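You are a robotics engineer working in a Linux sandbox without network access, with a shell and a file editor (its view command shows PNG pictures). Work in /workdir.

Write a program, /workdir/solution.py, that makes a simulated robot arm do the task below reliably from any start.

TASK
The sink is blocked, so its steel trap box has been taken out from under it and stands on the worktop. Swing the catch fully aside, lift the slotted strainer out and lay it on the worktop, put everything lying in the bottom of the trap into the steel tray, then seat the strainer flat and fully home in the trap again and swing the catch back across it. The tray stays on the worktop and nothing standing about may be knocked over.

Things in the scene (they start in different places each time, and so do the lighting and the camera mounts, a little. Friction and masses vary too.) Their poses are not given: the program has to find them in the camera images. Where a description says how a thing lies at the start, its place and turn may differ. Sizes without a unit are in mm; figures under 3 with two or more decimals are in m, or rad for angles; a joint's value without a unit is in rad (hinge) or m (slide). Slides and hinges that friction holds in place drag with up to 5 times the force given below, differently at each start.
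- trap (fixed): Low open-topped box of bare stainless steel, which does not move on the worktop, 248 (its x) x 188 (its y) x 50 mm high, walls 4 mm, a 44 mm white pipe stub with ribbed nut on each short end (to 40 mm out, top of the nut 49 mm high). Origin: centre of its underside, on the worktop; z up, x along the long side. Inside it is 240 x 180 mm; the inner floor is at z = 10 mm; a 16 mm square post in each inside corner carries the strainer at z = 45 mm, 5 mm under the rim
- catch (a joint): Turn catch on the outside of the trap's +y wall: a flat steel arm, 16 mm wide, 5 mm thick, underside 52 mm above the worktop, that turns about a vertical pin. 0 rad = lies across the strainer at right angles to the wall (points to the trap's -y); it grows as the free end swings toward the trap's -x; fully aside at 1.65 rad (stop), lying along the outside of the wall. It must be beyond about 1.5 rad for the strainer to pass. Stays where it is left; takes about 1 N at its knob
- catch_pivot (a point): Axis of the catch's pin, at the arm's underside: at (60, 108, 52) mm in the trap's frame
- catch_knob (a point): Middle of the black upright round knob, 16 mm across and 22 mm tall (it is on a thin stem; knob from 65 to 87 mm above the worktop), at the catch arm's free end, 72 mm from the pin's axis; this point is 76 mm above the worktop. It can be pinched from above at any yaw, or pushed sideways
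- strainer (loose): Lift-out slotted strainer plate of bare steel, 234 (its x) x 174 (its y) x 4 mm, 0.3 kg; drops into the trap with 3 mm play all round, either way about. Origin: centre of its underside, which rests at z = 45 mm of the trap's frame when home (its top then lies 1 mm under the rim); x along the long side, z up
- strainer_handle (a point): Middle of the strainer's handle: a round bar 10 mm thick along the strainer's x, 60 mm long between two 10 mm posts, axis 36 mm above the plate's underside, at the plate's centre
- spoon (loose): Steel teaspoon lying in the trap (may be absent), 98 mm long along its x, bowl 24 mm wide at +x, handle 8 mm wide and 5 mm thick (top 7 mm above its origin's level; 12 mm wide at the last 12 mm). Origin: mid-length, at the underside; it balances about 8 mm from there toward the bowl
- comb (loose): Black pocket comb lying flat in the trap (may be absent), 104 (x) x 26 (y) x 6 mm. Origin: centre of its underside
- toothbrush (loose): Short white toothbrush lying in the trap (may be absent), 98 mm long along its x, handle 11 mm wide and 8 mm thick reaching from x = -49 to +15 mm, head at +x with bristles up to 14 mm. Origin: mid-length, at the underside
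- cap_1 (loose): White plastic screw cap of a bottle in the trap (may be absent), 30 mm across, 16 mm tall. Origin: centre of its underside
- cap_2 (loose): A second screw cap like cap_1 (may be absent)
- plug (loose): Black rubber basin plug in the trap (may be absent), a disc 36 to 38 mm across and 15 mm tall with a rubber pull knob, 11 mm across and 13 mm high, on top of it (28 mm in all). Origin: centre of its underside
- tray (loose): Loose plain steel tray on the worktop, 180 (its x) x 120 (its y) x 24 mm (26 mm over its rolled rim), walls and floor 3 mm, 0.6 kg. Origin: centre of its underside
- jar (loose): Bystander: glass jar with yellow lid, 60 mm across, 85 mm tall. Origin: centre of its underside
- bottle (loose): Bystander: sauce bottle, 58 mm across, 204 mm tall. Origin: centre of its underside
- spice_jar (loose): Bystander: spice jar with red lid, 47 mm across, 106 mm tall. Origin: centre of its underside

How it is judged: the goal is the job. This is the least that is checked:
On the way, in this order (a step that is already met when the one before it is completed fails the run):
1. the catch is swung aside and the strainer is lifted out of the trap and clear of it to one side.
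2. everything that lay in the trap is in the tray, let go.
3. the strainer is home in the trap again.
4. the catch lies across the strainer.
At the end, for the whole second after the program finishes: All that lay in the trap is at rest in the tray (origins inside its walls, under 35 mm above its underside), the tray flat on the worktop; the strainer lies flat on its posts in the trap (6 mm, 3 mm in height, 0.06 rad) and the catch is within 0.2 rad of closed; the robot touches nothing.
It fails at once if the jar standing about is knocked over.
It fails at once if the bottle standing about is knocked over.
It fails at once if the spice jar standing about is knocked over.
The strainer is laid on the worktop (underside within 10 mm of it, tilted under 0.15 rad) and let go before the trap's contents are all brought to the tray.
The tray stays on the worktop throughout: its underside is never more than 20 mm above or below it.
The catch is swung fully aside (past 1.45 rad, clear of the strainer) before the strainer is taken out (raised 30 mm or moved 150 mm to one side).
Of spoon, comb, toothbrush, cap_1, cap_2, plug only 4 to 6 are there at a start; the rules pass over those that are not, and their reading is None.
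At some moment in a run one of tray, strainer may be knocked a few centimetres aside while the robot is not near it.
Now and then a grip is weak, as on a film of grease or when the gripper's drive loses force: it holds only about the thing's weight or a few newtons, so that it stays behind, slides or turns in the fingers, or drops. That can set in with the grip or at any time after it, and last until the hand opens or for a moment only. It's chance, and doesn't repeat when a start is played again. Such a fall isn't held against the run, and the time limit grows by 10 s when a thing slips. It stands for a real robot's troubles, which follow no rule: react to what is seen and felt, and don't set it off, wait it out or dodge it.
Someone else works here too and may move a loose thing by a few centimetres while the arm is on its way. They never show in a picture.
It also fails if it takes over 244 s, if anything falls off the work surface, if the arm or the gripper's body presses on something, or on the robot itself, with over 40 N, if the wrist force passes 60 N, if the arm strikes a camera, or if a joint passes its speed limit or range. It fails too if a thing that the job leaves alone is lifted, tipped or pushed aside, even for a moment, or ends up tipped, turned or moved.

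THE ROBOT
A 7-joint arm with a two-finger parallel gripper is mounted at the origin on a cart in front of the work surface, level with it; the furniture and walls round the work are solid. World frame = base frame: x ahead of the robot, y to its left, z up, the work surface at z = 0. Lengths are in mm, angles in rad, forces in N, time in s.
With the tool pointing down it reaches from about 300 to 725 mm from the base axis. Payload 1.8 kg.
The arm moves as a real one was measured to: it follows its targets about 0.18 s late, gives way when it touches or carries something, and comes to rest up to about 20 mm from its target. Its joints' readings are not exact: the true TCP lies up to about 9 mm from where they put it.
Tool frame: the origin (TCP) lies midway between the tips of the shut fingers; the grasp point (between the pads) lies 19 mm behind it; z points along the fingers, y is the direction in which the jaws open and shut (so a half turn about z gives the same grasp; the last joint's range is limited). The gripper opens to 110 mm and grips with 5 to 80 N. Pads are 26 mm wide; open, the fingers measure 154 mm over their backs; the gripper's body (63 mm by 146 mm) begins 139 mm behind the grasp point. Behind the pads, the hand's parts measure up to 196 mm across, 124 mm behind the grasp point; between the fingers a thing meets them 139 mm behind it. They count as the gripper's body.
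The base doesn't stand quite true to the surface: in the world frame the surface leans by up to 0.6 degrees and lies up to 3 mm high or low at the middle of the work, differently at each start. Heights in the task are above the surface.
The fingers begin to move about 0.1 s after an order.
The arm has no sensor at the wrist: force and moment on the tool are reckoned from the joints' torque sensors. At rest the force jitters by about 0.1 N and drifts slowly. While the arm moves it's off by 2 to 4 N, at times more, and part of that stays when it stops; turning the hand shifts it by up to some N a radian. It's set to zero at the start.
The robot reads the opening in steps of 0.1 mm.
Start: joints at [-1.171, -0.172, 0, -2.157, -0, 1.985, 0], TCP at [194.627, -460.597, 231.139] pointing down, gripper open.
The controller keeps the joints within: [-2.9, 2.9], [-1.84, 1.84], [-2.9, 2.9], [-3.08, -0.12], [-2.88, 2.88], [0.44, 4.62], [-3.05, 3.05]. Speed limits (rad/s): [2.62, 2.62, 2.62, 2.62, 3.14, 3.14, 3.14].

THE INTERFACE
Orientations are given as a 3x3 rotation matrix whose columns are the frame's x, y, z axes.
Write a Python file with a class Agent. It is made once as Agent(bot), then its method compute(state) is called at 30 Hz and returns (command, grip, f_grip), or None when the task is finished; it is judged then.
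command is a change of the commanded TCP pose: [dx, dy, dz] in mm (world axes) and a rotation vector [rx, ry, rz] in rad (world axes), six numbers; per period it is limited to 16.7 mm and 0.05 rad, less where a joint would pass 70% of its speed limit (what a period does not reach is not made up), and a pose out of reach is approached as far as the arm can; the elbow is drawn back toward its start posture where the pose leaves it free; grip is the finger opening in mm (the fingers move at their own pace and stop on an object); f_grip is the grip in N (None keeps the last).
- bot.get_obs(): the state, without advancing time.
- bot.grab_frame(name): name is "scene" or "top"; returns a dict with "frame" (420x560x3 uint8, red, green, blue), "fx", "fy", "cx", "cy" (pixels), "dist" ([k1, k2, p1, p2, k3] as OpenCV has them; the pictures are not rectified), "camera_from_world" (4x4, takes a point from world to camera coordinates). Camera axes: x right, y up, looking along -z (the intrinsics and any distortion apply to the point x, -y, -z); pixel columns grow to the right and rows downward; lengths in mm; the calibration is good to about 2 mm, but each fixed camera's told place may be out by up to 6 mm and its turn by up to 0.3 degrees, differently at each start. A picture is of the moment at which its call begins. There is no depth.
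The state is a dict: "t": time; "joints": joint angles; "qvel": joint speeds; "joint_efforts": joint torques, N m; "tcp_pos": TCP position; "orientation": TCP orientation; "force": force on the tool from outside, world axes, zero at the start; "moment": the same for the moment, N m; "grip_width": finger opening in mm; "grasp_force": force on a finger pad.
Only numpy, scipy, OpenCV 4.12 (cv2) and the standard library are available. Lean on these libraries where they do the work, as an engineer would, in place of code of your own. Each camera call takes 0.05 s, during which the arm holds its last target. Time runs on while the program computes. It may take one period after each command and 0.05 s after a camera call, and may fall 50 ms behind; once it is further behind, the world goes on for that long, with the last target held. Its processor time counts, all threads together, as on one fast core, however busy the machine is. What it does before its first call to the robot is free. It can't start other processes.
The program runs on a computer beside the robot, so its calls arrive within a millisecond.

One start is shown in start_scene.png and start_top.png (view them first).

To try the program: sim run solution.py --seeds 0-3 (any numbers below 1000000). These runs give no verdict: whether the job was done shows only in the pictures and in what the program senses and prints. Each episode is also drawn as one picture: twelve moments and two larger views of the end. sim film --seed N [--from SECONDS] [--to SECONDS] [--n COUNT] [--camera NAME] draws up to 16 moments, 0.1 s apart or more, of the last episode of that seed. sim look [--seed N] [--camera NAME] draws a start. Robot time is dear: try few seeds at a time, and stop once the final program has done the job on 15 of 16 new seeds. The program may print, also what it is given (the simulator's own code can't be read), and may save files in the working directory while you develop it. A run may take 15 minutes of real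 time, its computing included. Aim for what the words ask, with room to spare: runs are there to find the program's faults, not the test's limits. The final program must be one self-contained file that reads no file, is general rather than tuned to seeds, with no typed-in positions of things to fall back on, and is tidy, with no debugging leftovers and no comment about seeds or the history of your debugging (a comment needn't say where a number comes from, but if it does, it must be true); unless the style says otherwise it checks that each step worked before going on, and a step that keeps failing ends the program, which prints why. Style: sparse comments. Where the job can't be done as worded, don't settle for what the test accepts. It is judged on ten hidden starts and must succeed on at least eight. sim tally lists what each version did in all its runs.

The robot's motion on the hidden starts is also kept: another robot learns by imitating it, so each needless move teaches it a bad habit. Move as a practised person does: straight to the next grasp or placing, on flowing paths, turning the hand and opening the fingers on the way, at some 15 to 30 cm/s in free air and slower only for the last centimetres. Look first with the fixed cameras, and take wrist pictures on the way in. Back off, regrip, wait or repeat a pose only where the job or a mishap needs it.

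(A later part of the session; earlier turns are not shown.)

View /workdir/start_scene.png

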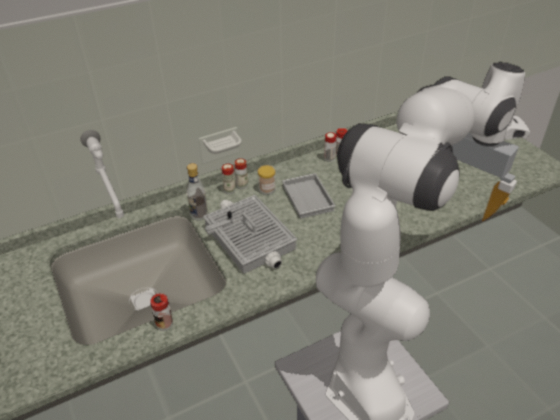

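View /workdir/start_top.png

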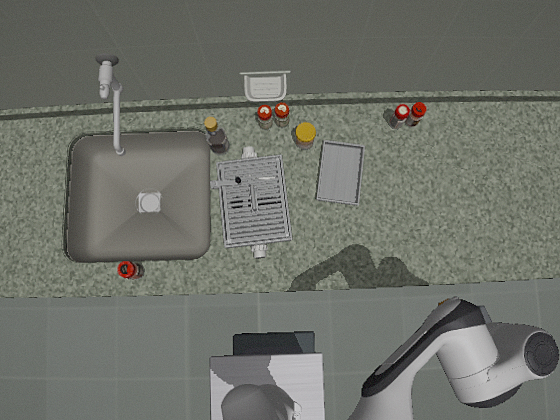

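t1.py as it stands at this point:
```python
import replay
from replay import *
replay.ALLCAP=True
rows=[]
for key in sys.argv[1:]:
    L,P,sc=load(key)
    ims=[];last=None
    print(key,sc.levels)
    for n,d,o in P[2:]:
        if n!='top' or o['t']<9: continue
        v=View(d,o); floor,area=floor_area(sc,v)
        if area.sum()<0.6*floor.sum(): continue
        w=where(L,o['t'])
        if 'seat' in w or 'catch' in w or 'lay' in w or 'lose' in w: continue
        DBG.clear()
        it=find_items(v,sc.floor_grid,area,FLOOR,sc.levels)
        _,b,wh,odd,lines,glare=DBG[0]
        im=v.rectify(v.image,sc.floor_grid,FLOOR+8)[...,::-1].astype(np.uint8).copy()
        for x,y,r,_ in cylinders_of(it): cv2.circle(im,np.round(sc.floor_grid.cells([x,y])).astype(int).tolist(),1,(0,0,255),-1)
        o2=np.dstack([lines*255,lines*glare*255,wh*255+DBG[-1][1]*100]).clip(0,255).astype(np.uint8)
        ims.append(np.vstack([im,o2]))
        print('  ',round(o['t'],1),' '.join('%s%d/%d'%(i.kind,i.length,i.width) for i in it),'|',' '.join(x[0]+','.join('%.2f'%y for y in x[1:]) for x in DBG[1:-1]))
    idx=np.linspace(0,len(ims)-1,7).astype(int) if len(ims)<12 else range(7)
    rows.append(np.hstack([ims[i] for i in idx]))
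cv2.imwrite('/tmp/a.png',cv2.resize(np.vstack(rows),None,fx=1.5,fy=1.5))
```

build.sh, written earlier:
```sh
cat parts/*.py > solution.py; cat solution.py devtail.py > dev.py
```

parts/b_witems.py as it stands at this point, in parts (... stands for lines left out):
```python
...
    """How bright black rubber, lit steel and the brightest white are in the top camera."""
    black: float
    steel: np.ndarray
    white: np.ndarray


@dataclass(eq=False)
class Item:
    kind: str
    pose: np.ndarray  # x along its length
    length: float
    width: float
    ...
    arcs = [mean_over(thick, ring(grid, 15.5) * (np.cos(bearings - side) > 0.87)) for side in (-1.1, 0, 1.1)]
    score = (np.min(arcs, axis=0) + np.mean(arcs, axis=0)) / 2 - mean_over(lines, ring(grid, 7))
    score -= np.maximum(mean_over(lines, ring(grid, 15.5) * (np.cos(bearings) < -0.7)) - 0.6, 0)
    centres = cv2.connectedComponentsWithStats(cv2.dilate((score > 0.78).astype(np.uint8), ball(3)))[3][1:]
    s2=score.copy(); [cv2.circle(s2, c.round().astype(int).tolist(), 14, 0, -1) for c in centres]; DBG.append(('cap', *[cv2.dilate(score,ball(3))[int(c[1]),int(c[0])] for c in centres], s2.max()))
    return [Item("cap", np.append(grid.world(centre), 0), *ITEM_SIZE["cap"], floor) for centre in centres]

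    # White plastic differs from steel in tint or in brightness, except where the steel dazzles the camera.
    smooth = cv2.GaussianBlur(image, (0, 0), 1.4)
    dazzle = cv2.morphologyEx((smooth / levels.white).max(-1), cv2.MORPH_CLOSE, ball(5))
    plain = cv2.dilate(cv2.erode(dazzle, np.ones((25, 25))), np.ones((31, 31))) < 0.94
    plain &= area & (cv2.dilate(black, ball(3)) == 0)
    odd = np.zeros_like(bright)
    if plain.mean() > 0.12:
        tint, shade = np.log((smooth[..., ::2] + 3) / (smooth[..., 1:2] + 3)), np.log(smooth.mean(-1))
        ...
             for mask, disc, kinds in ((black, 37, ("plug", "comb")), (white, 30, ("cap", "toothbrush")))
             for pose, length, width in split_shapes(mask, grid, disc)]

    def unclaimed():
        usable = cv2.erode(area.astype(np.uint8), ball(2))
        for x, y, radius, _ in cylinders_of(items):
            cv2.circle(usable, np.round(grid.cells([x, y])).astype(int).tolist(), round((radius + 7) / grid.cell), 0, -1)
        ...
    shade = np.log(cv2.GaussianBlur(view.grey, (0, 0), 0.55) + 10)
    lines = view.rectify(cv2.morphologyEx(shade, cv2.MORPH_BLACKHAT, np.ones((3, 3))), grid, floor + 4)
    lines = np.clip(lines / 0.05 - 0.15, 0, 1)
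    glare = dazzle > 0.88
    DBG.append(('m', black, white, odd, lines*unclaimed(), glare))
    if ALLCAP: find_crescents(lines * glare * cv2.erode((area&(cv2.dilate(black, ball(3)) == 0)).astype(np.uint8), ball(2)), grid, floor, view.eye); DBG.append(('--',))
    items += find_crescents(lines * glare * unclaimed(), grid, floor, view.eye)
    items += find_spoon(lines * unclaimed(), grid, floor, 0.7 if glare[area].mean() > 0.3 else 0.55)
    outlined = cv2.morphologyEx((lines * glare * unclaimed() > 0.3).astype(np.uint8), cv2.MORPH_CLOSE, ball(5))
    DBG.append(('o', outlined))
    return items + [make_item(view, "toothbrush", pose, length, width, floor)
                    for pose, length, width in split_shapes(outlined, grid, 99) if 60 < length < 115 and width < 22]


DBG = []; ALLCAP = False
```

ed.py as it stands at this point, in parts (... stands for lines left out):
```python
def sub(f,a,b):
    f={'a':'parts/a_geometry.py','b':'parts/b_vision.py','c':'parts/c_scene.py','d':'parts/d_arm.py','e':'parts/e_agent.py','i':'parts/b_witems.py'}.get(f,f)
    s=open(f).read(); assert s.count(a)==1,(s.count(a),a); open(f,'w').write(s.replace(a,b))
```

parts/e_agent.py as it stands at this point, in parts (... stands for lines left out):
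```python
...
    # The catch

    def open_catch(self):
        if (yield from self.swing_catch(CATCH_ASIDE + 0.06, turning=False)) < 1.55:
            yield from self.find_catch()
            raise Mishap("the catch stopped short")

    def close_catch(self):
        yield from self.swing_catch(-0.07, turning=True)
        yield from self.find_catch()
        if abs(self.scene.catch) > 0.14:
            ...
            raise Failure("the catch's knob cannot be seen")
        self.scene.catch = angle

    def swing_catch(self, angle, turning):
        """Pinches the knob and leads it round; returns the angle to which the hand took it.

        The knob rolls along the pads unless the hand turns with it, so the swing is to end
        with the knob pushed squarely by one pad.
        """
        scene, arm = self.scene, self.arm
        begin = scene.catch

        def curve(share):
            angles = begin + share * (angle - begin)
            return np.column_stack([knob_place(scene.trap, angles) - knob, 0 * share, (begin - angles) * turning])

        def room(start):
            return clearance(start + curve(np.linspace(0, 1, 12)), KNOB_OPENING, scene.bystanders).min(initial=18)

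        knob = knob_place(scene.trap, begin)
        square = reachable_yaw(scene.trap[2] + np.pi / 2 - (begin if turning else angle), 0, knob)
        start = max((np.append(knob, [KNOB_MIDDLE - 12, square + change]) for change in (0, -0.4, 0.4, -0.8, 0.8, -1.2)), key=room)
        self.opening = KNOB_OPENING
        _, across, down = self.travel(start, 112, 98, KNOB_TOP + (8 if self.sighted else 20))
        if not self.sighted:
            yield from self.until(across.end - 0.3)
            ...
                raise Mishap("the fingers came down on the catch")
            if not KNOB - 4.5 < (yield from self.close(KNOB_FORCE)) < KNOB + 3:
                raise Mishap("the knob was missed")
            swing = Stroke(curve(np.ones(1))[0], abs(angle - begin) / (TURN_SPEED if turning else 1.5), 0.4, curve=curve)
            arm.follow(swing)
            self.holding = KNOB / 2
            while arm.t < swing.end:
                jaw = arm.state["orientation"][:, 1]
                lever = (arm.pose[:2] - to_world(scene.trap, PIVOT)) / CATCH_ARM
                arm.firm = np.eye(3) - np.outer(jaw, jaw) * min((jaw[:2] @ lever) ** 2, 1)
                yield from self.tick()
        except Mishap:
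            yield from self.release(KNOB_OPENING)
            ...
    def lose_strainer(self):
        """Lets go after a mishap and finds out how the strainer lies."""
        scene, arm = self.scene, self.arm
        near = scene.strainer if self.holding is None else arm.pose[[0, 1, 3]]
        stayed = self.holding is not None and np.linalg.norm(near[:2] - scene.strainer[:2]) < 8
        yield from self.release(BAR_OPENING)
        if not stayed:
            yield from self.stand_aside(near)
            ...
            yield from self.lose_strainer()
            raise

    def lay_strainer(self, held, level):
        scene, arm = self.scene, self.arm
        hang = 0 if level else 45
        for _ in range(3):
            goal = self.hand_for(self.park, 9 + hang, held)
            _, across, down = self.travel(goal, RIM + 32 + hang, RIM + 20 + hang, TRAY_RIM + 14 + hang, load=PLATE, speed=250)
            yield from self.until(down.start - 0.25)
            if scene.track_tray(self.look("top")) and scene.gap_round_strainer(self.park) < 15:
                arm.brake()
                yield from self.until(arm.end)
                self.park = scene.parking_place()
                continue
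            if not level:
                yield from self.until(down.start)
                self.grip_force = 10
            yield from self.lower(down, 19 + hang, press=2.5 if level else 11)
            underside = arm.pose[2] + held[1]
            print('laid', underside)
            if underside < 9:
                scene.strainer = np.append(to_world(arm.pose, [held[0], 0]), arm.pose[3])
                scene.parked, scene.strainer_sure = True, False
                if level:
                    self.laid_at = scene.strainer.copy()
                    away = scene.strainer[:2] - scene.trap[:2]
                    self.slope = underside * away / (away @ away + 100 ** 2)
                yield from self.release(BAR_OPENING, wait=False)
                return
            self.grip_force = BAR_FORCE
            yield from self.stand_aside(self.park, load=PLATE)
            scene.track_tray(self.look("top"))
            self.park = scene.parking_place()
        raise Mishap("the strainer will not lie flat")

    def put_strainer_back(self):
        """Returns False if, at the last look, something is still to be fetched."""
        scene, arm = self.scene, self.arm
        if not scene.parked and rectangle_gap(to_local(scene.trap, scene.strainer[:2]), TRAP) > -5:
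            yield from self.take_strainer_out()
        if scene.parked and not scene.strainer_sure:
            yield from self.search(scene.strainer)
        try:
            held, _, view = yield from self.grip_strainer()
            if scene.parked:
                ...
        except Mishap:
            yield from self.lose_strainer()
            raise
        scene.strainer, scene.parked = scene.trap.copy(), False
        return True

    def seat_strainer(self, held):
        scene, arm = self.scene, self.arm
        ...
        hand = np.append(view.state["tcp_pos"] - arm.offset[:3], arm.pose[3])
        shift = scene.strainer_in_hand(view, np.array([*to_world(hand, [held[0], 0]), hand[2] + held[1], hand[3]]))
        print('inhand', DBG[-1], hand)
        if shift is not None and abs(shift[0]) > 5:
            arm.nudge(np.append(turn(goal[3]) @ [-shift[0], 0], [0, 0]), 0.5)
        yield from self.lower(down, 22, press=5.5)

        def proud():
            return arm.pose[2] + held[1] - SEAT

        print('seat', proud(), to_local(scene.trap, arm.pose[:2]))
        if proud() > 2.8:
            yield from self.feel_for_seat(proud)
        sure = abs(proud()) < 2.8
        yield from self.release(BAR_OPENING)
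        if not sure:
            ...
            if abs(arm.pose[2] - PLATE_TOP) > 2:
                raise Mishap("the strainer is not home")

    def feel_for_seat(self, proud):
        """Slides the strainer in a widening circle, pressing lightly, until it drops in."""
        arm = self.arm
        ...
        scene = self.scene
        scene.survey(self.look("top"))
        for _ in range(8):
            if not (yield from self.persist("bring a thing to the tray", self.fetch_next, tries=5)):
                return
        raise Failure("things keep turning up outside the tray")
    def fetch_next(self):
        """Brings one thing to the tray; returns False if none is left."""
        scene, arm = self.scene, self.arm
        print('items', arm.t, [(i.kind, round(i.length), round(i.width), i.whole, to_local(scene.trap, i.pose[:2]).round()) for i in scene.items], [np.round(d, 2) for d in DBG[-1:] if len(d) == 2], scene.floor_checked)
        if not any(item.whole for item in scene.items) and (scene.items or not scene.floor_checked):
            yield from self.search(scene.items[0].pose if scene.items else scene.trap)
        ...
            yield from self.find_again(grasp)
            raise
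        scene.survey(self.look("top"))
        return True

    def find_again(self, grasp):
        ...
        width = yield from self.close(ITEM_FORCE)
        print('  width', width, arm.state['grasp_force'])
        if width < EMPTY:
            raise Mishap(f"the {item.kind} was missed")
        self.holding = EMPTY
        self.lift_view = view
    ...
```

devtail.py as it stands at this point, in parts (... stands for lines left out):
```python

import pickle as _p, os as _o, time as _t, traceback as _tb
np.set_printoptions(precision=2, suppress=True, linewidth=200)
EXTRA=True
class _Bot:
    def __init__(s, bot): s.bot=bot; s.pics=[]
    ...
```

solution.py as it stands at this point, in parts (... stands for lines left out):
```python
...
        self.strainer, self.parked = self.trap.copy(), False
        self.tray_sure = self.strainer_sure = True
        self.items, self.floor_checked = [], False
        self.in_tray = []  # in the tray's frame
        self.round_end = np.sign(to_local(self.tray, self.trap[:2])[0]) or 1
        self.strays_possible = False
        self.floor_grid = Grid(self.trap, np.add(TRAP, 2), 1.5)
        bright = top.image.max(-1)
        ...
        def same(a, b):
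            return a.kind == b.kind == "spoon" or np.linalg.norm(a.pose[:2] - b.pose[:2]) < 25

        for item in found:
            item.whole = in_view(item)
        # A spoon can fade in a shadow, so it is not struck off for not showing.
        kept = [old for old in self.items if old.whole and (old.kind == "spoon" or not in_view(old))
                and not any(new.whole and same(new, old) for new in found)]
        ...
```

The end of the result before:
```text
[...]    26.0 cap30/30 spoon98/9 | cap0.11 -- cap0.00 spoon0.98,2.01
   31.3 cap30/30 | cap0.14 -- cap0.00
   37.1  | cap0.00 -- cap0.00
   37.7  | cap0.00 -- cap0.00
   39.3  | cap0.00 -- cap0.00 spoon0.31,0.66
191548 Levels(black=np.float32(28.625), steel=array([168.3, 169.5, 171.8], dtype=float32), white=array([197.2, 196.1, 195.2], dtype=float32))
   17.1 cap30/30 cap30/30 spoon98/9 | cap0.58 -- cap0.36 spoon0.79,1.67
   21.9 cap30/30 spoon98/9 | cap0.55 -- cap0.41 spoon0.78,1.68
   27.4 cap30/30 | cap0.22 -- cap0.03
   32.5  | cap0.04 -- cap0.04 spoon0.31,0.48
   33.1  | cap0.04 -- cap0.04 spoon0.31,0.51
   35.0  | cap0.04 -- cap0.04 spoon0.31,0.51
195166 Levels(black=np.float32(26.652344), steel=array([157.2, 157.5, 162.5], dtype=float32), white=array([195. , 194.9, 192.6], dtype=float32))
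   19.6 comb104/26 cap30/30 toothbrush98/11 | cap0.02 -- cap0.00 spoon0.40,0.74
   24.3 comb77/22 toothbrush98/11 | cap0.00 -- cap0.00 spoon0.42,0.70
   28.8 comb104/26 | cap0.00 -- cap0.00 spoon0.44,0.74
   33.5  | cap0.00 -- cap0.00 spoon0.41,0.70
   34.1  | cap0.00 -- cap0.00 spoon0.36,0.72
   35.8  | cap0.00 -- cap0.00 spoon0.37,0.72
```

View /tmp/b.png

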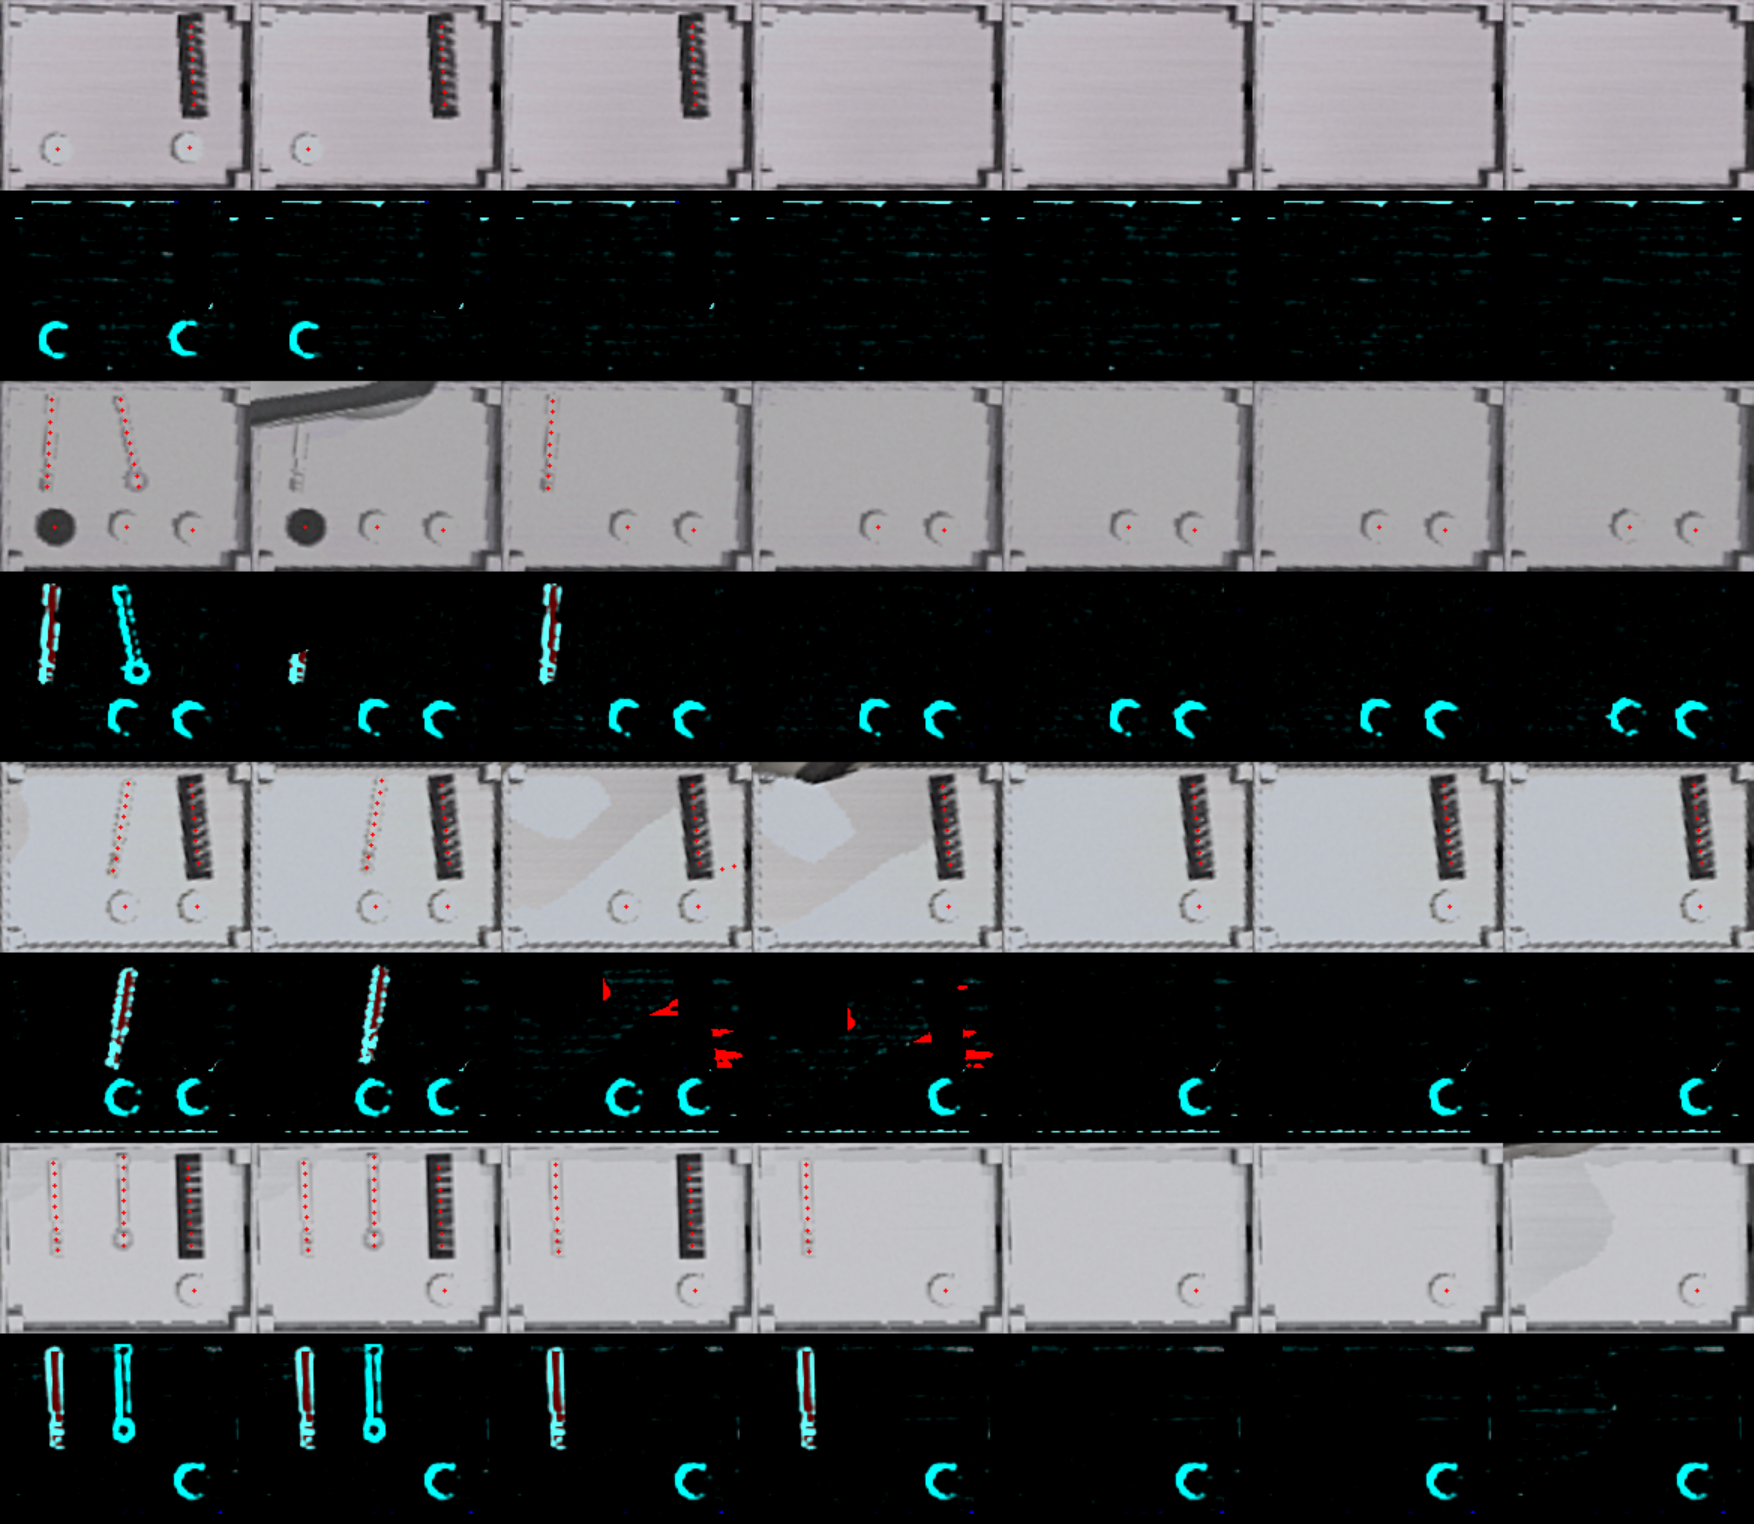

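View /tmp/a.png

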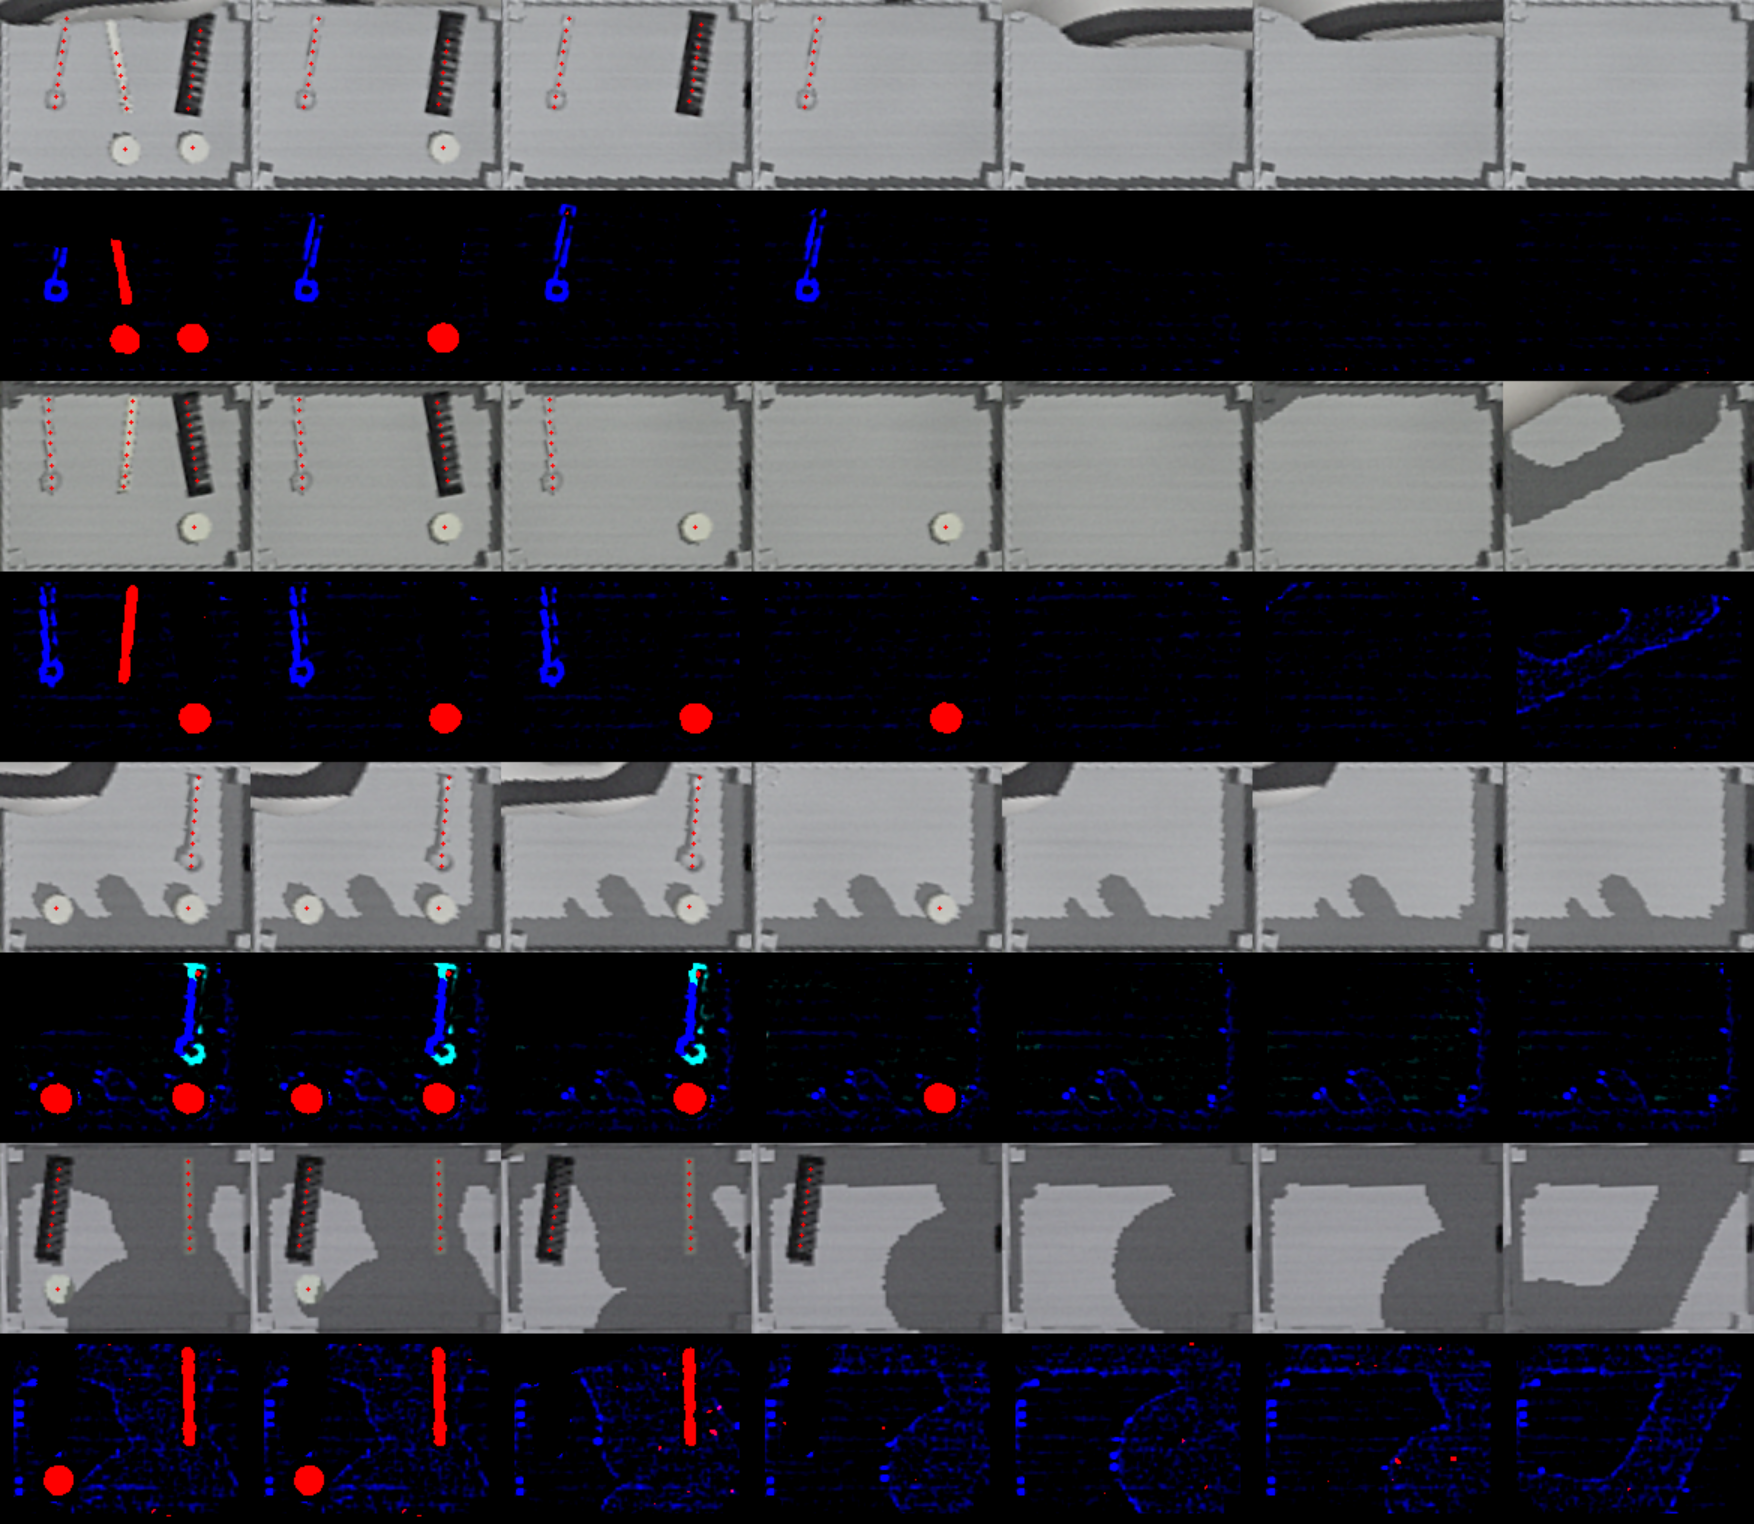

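```bash
cd /workdir; python - <<'E'
from ed import sub
sub('i','''    white: np.ndarray

''','''    white: np.ndarray

    @property
    def dazzle(self):
        return (self.steel / self.white).max()

''')
sub('i','''    dazzle = cv2.morphologyEx((smooth / levels.white).max(-1), cv2.MORPH_CLOSE, ball(5))
    plain = cv2.dilate(cv2.erode(dazzle, np.ones((25, 25))), np.ones((31, 31))) < 0.94
    plain &= area & (cv2.dilate(black, ball(3)) == 0)
''','''    glare = cv2.morphologyEx((smooth / levels.white).max(-1), cv2.MORPH_CLOSE, ball(5)) > 0.8
    plain = area & (cv2.dilate(black, ball(3)) == 0)
    if levels.dazzle > 0.945:
        plain &= cv2.dilate(cv2.erode(glare.astype(np.uint8), np.ones((25, 25))), np.ones((31, 31))) == 0
''')
sub('i','''    def unclaimed():
        usable = cv2.erode(area.astype(np.uint8), ball(2))''','''    def unclaimed(margin=2):
        usable = cv2.erode(area.astype(np.uint8), ball(margin))''')
s=open('parts/b_witems.py').read()
a=s.index('    glare = dazzle > 0.88'); b=s.index('DBG = []')
s=s[:a]+'''    DBG.append(('m', black, white, odd, lines*unclaimed(), glare))
    if levels.dazzle < 0.91:
        DBG.append(('o', 0*black))
        return items + find_spoon(lines * unclaimed(), grid, floor, 0.55)
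    items += find_crescents(lines * glare * unclaimed(), grid, floor, view.eye)
    items += find_spoon(lines * unclaimed(), grid, floor, 0.7)
    outlined = cv2.morphologyEx((lines * glare * unclaimed(4) > 0.3).astype(np.uint8), cv2.MORPH_CLOSE, ball(5))
    DBG.append(('o', outlined))
    return items + [make_item(view, "toothbrush", pose, length, width, floor)
                    for pose, length, width in split_shapes(outlined, grid, 99) if 60 < length < 115 and 6 < width < 22]


DBG = []
'''
s=s.replace("score > 0.78","score > 0.82")
open('parts/b_witems.py','w').write(s)

# catch
sub('e','CATCH_ASIDE + 0.06, turning=False','CATCH_ASIDE + 0.04')
sub('e','-0.07, turning=True','-0.05')
sub('e','''    def swing_catch(self, angle, turning):
        """Pinches the knob and leads it round; returns the angle to which the hand took it.

        The knob rolls along the pads unless the hand turns with it, so the swing is to end
        with the knob pushed squarely by one pad.
        """''','''    def swing_catch(self, angle):
        """Pinches the knob and leads it round; returns the angle to which the hand took it.

        The hand turns with the catch, or else the knob would roll off the pads.
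        """''')
sub('e','(begin - angles) * turning]','begin - angles]')
sub('e','''        square = reachable_yaw(scene.trap[2] + np.pi / 2 - (begin if turning else angle), 0, knob)
        start = max((np.append(knob, [KNOB_MIDDLE - 12, square + change]) for change in (0, -0.4, 0.4, -0.8, 0.8, -1.2)), key=room)
        self.opening = KNOB_OPENING
''','''        aside = reachable_yaw(scene.trap[2], 0, knob)
        yaws = aside + np.pi / 2 - begin + np.array([-0.15, -0.5, 0.3, -0.9, -1.3])
        start = max((np.append(knob, [KNOB_MIDDLE - 12, yaw]) for yaw in yaws), key=room)
        self.opening = KNOB_OPENING
''')
sub('e','/ (TURN_SPEED if turning else 1.5), 0.4','/ TURN_SPEED, 0.4')
sub('e','''                jaw = arm.state["orientation"][:, 1]
                lever = (arm.pose[:2] - to_world(scene.trap, PIVOT)) / CATCH_ARM
                arm.firm = np.eye(3) - np.outer(jaw, jaw) * min((jaw[:2] @ lever) ** 2, 1)
''','''                lever = np.append(arm.pose[:2] - to_world(scene.trap, PIVOT), 0)
                arm.firm = np.eye(3) - 0.8 * np.outer(lever, lever) / (lever @ lever)
''')
# laying
s=open('parts/e_agent.py').read()
a=s.index('    def lay_strainer'); b=s.index('    def put_strainer_back')
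s=s[:a]+'''    def lay_strainer(self, held, level):
        scene, arm = self.scene, self.arm
        hang = 0 if level else 45
        while True:
            doubt = 7 + 0.016 * np.linalg.norm(self.park[:2] - scene.trap[:2])
            goal = self.hand_for(self.park, doubt + hang, held)
            _, _, down = self.travel(goal, RIM + 32 + hang, RIM + 20 + hang, TRAY_RIM + 14 + hang, load=PLATE, speed=250)
            yield from self.until(down.start - 0.25)
            if not scene.track_tray(self.look("top")) or scene.gap_round_strainer(self.park) > 15:
                break
            arm.brake()
            yield from self.until(arm.end)
            self.park = scene.parking_place()
        if not level:
            yield from self.until(down.start)
            self.grip_force = 10
        yield from self.lower(down, 2 * doubt + hang, press=2.5 if level else 11)
        underside = arm.pose[2] + held[1]
        print('laid', underside)
        scene.strainer = np.append(to_world(arm.pose, [held[0], 0]), arm.pose[3])
        yield from self.release(BAR_OPENING, wait=False)
        if underside > doubt or not level:
            underside = yield from self.feel_for_plate()
            print('felt plate', underside)
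            if underside > doubt:
                raise Mishap("the strainer does not lie flat")
        elif self.stretch == 1:
            self.laid_at = scene.strainer.copy()
        away = scene.strainer[:2] - scene.trap[:2]
        self.slope = underside * away / (away @ away + 100 ** 2)
        scene.parked, scene.strainer_sure = True, False

    def feel_for_plate(self):
        """Lowers the open fingers onto the strainer; returns the height of its underside."""
        yield from self.until(self.arm.t + 0.3)
        pause = Stroke(np.zeros(4), 0.05, 0.05)
        self.arm.follow(pause)
        yield from self.lower(pause, 45)
        return self.arm.pose[2] - PLATE_THICK

'''+s[b:]
a=s.index('        sure = abs(proud()) < 2.8'); b=s.index('    def feel_for_seat')
s=s[:a]+'''        sure = abs(proud()) < 2.4
        yield from self.release(BAR_OPENING)
        if not sure and abs((yield from self.feel_for_plate()) - SEAT) > 2:
            raise Mishap("the strainer is not home")

'''+s[b:]
open('parts/e_agent.py','w').write(s)
sub('e','''        if shift is not None and abs(shift[0]) > 5:
            arm.nudge(np.append(turn(goal[3]) @ [-shift[0], 0], [0, 0]), 0.5)''','''        if shift is not None and abs(shift[0]) > 3:
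            arm.nudge(np.append(turn(goal[3]) @ [-0.75 * shift[0], 0], [0, 0]), 0.4)''')
sub('e','''        near = scene.strainer if self.holding is None else arm.pose[[0, 1, 3]]
        stayed = self.holding is not None and np.linalg.norm(near[:2] - scene.strainer[:2]) < 8
''','''        near = scene.strainer if self.holding is None else arm.pose[[0, 1, 3]]
        stayed = self.holding is not None and np.linalg.norm(near[:2] - scene.strainer[:2]) < 6
''')
sub('e','''        yield from self.lower(down, 22, press=5.5)
''','''        yield from self.lower(down, 22, press=5.5)
        scene.strainer, scene.parked = scene.trap.copy(), False
''')
sub('e','''            raise
        scene.strainer, scene.parked = scene.trap.copy(), False
        return True''','''            raise
        return True''')
# reflections
sub('e','''            raise Mishap(f"the {item.kind} was missed")''','''            self.scene.misses.append(item.pose[:2])
            raise Mishap(f"the fingers found no {item.kind}")''')
sub('c','''        self.in_tray = []  # in the tray's frame
''','''        self.in_tray = []  # in the tray's frame
        self.misses = []  # where the fingers have shut on nothing
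''')
sub('c','''        for item in found:
            item.whole = in_view(item)
''','''        # What stays in the picture though the fingers keep passing through it is a reflection.
        found = [item for item in found if sum(np.linalg.norm(item.pose[:2] - miss) < 12 for miss in self.misses) < 3]
        for item in found:
            item.whole = in_view(item)
''')
sub('e','self.fetch_next, tries=5','self.fetch_next, tries=6')
sub('e',''', [np.round(d, 2) for d in DBG[-1:] if len(d) == 2], scene.floor_checked)''',''', [(d[0], np.round(d[1:], 2)) for d in DBG[-4:] if str(d[0]) in ('cap', 'spoon')], scene.floor_checked, round(scene.levels.dazzle, 2)); DBG.clear()''')
sub('devtail.py','EXTRA=True','EXTRA=False')
E
python t1.py 192640 198313 189518 197806 191857 190734 191548 195166 | cut -d'|' -f1 | awk '{printf "%s;", $0} /Levels/{print ""}' | sed 's/Levels([^;]*//g;s/  */ /g'
cat > run.sh <<'E'
sh build.sh; sim run dev.py --seeds $1 | sed 's/array//g;s/, dtype=float32//g;s/np.float64//g;s/np.float32//g;s/  */ /g;s/(\[/[/g;s/\])/]/g' | cut -c1-330
E
```

```text
192640 ;
 15.9 comb104/26 cap30/30 cap30/30 ; 22.0 comb104/26 cap30/30 ; 28.1 comb104/26 ; 33.6 ; 39.0 ; 43.5 ; 48.1 ; 52.3 ; 56.8 ;198313 ;
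 17.1 plug37/37 cap30/30 cap30/30 spoon98/9 toothbrush98/11 ; 21.5 plug37/37 cap30/30 cap30/30 ; 26.4 cap30/30 cap30/30 toothbrush98/11 ; 31.0 cap30/30 cap30/30 ; 36.1 cap30/30 cap30/30 ; 41.4 cap30/30 cap30/30 ; 46.6 cap30/30 cap30/30 ; 51.8 cap30/30 cap30/30 ; 57.0 cap30/30 cap30/30 ;189518 ;
 16.0 comb104/26 cap30/30 cap30/30 toothbrush98/11 ; 20.7 comb104/26 cap30/30 cap30/30 toothbrush98/11 ; 25.3 comb104/26 cap30/30 cap30/30 toothbrush98/11 ; 31.5 comb104/26 cap30/30 cap30/30 ; 36.3 comb104/26 cap30/30 cap30/30 ; 41.2 comb104/26 cap30/30 ; 46.0 comb104/26 cap30/30 ; 51.3 comb104/26 cap30/30 ; 56.4 comb104/26 cap30/30 ; 61.6 comb104/26 cap30/30 ; 66.8 comb104/26 cap30/30 ;197806 ;
 15.5 comb104/26 cap30/30 spoon98/9 toothbrush98/11 ; 21.3 comb104/26 cap30/30 toothbrush98/11 ; 27.2 cap30/30 toothbrush98/11 ; 33.1 cap30/30 ; 33.8 cap30/30 ; 35.8 cap30/30 ;191857 ;
Traceback (most recent call last):
  File "/workdir/t1.py", line 22, in <module>
    print('  ',round(o['t'],1),' '.join('%s%d/%d'%(i.kind,i.length,i.width) for i in it),'|',' '.join(x[0]+','.join('%.2f'%y for y in x[1:]) for x in DBG[1:-1]))
                                                                                             ~~~~~~~~^^^^^^^^^^^^^^^^^^^^^^^^^^^^^^^^^^^^^^^^^^^^^^^^^^^^^^^^^^^
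  File "/workdir/t1.py", line 22, in <genexpr>
    print('  ',round(o['t'],1),' '.join('%s%d/%d'%(i.kind,i.length,i.width) for i in it),'|',' '.join(x[0]+','.join('%.2f'%y for y in x[1:]) for x in DBG[1:-1]))
                                                                                                           ~~~~~~~~^^^^^^^^^^^^^^^^^^^^^^^^^
  File "/workdir/t1.py", line 22, in <genexpr>
    print('  ',round(o['t'],1),' '.join('%s%d/%d'%(i.kind,i.length,i.width) for i in it),'|',' '.join(x[0]+','.join('%.2f'%y for y in x[1:]) for x in DBG[1:-1]))
                                                                                                                    ~~~~~~^~
TypeError: only length-1 arrays can be converted to Python scalars
```

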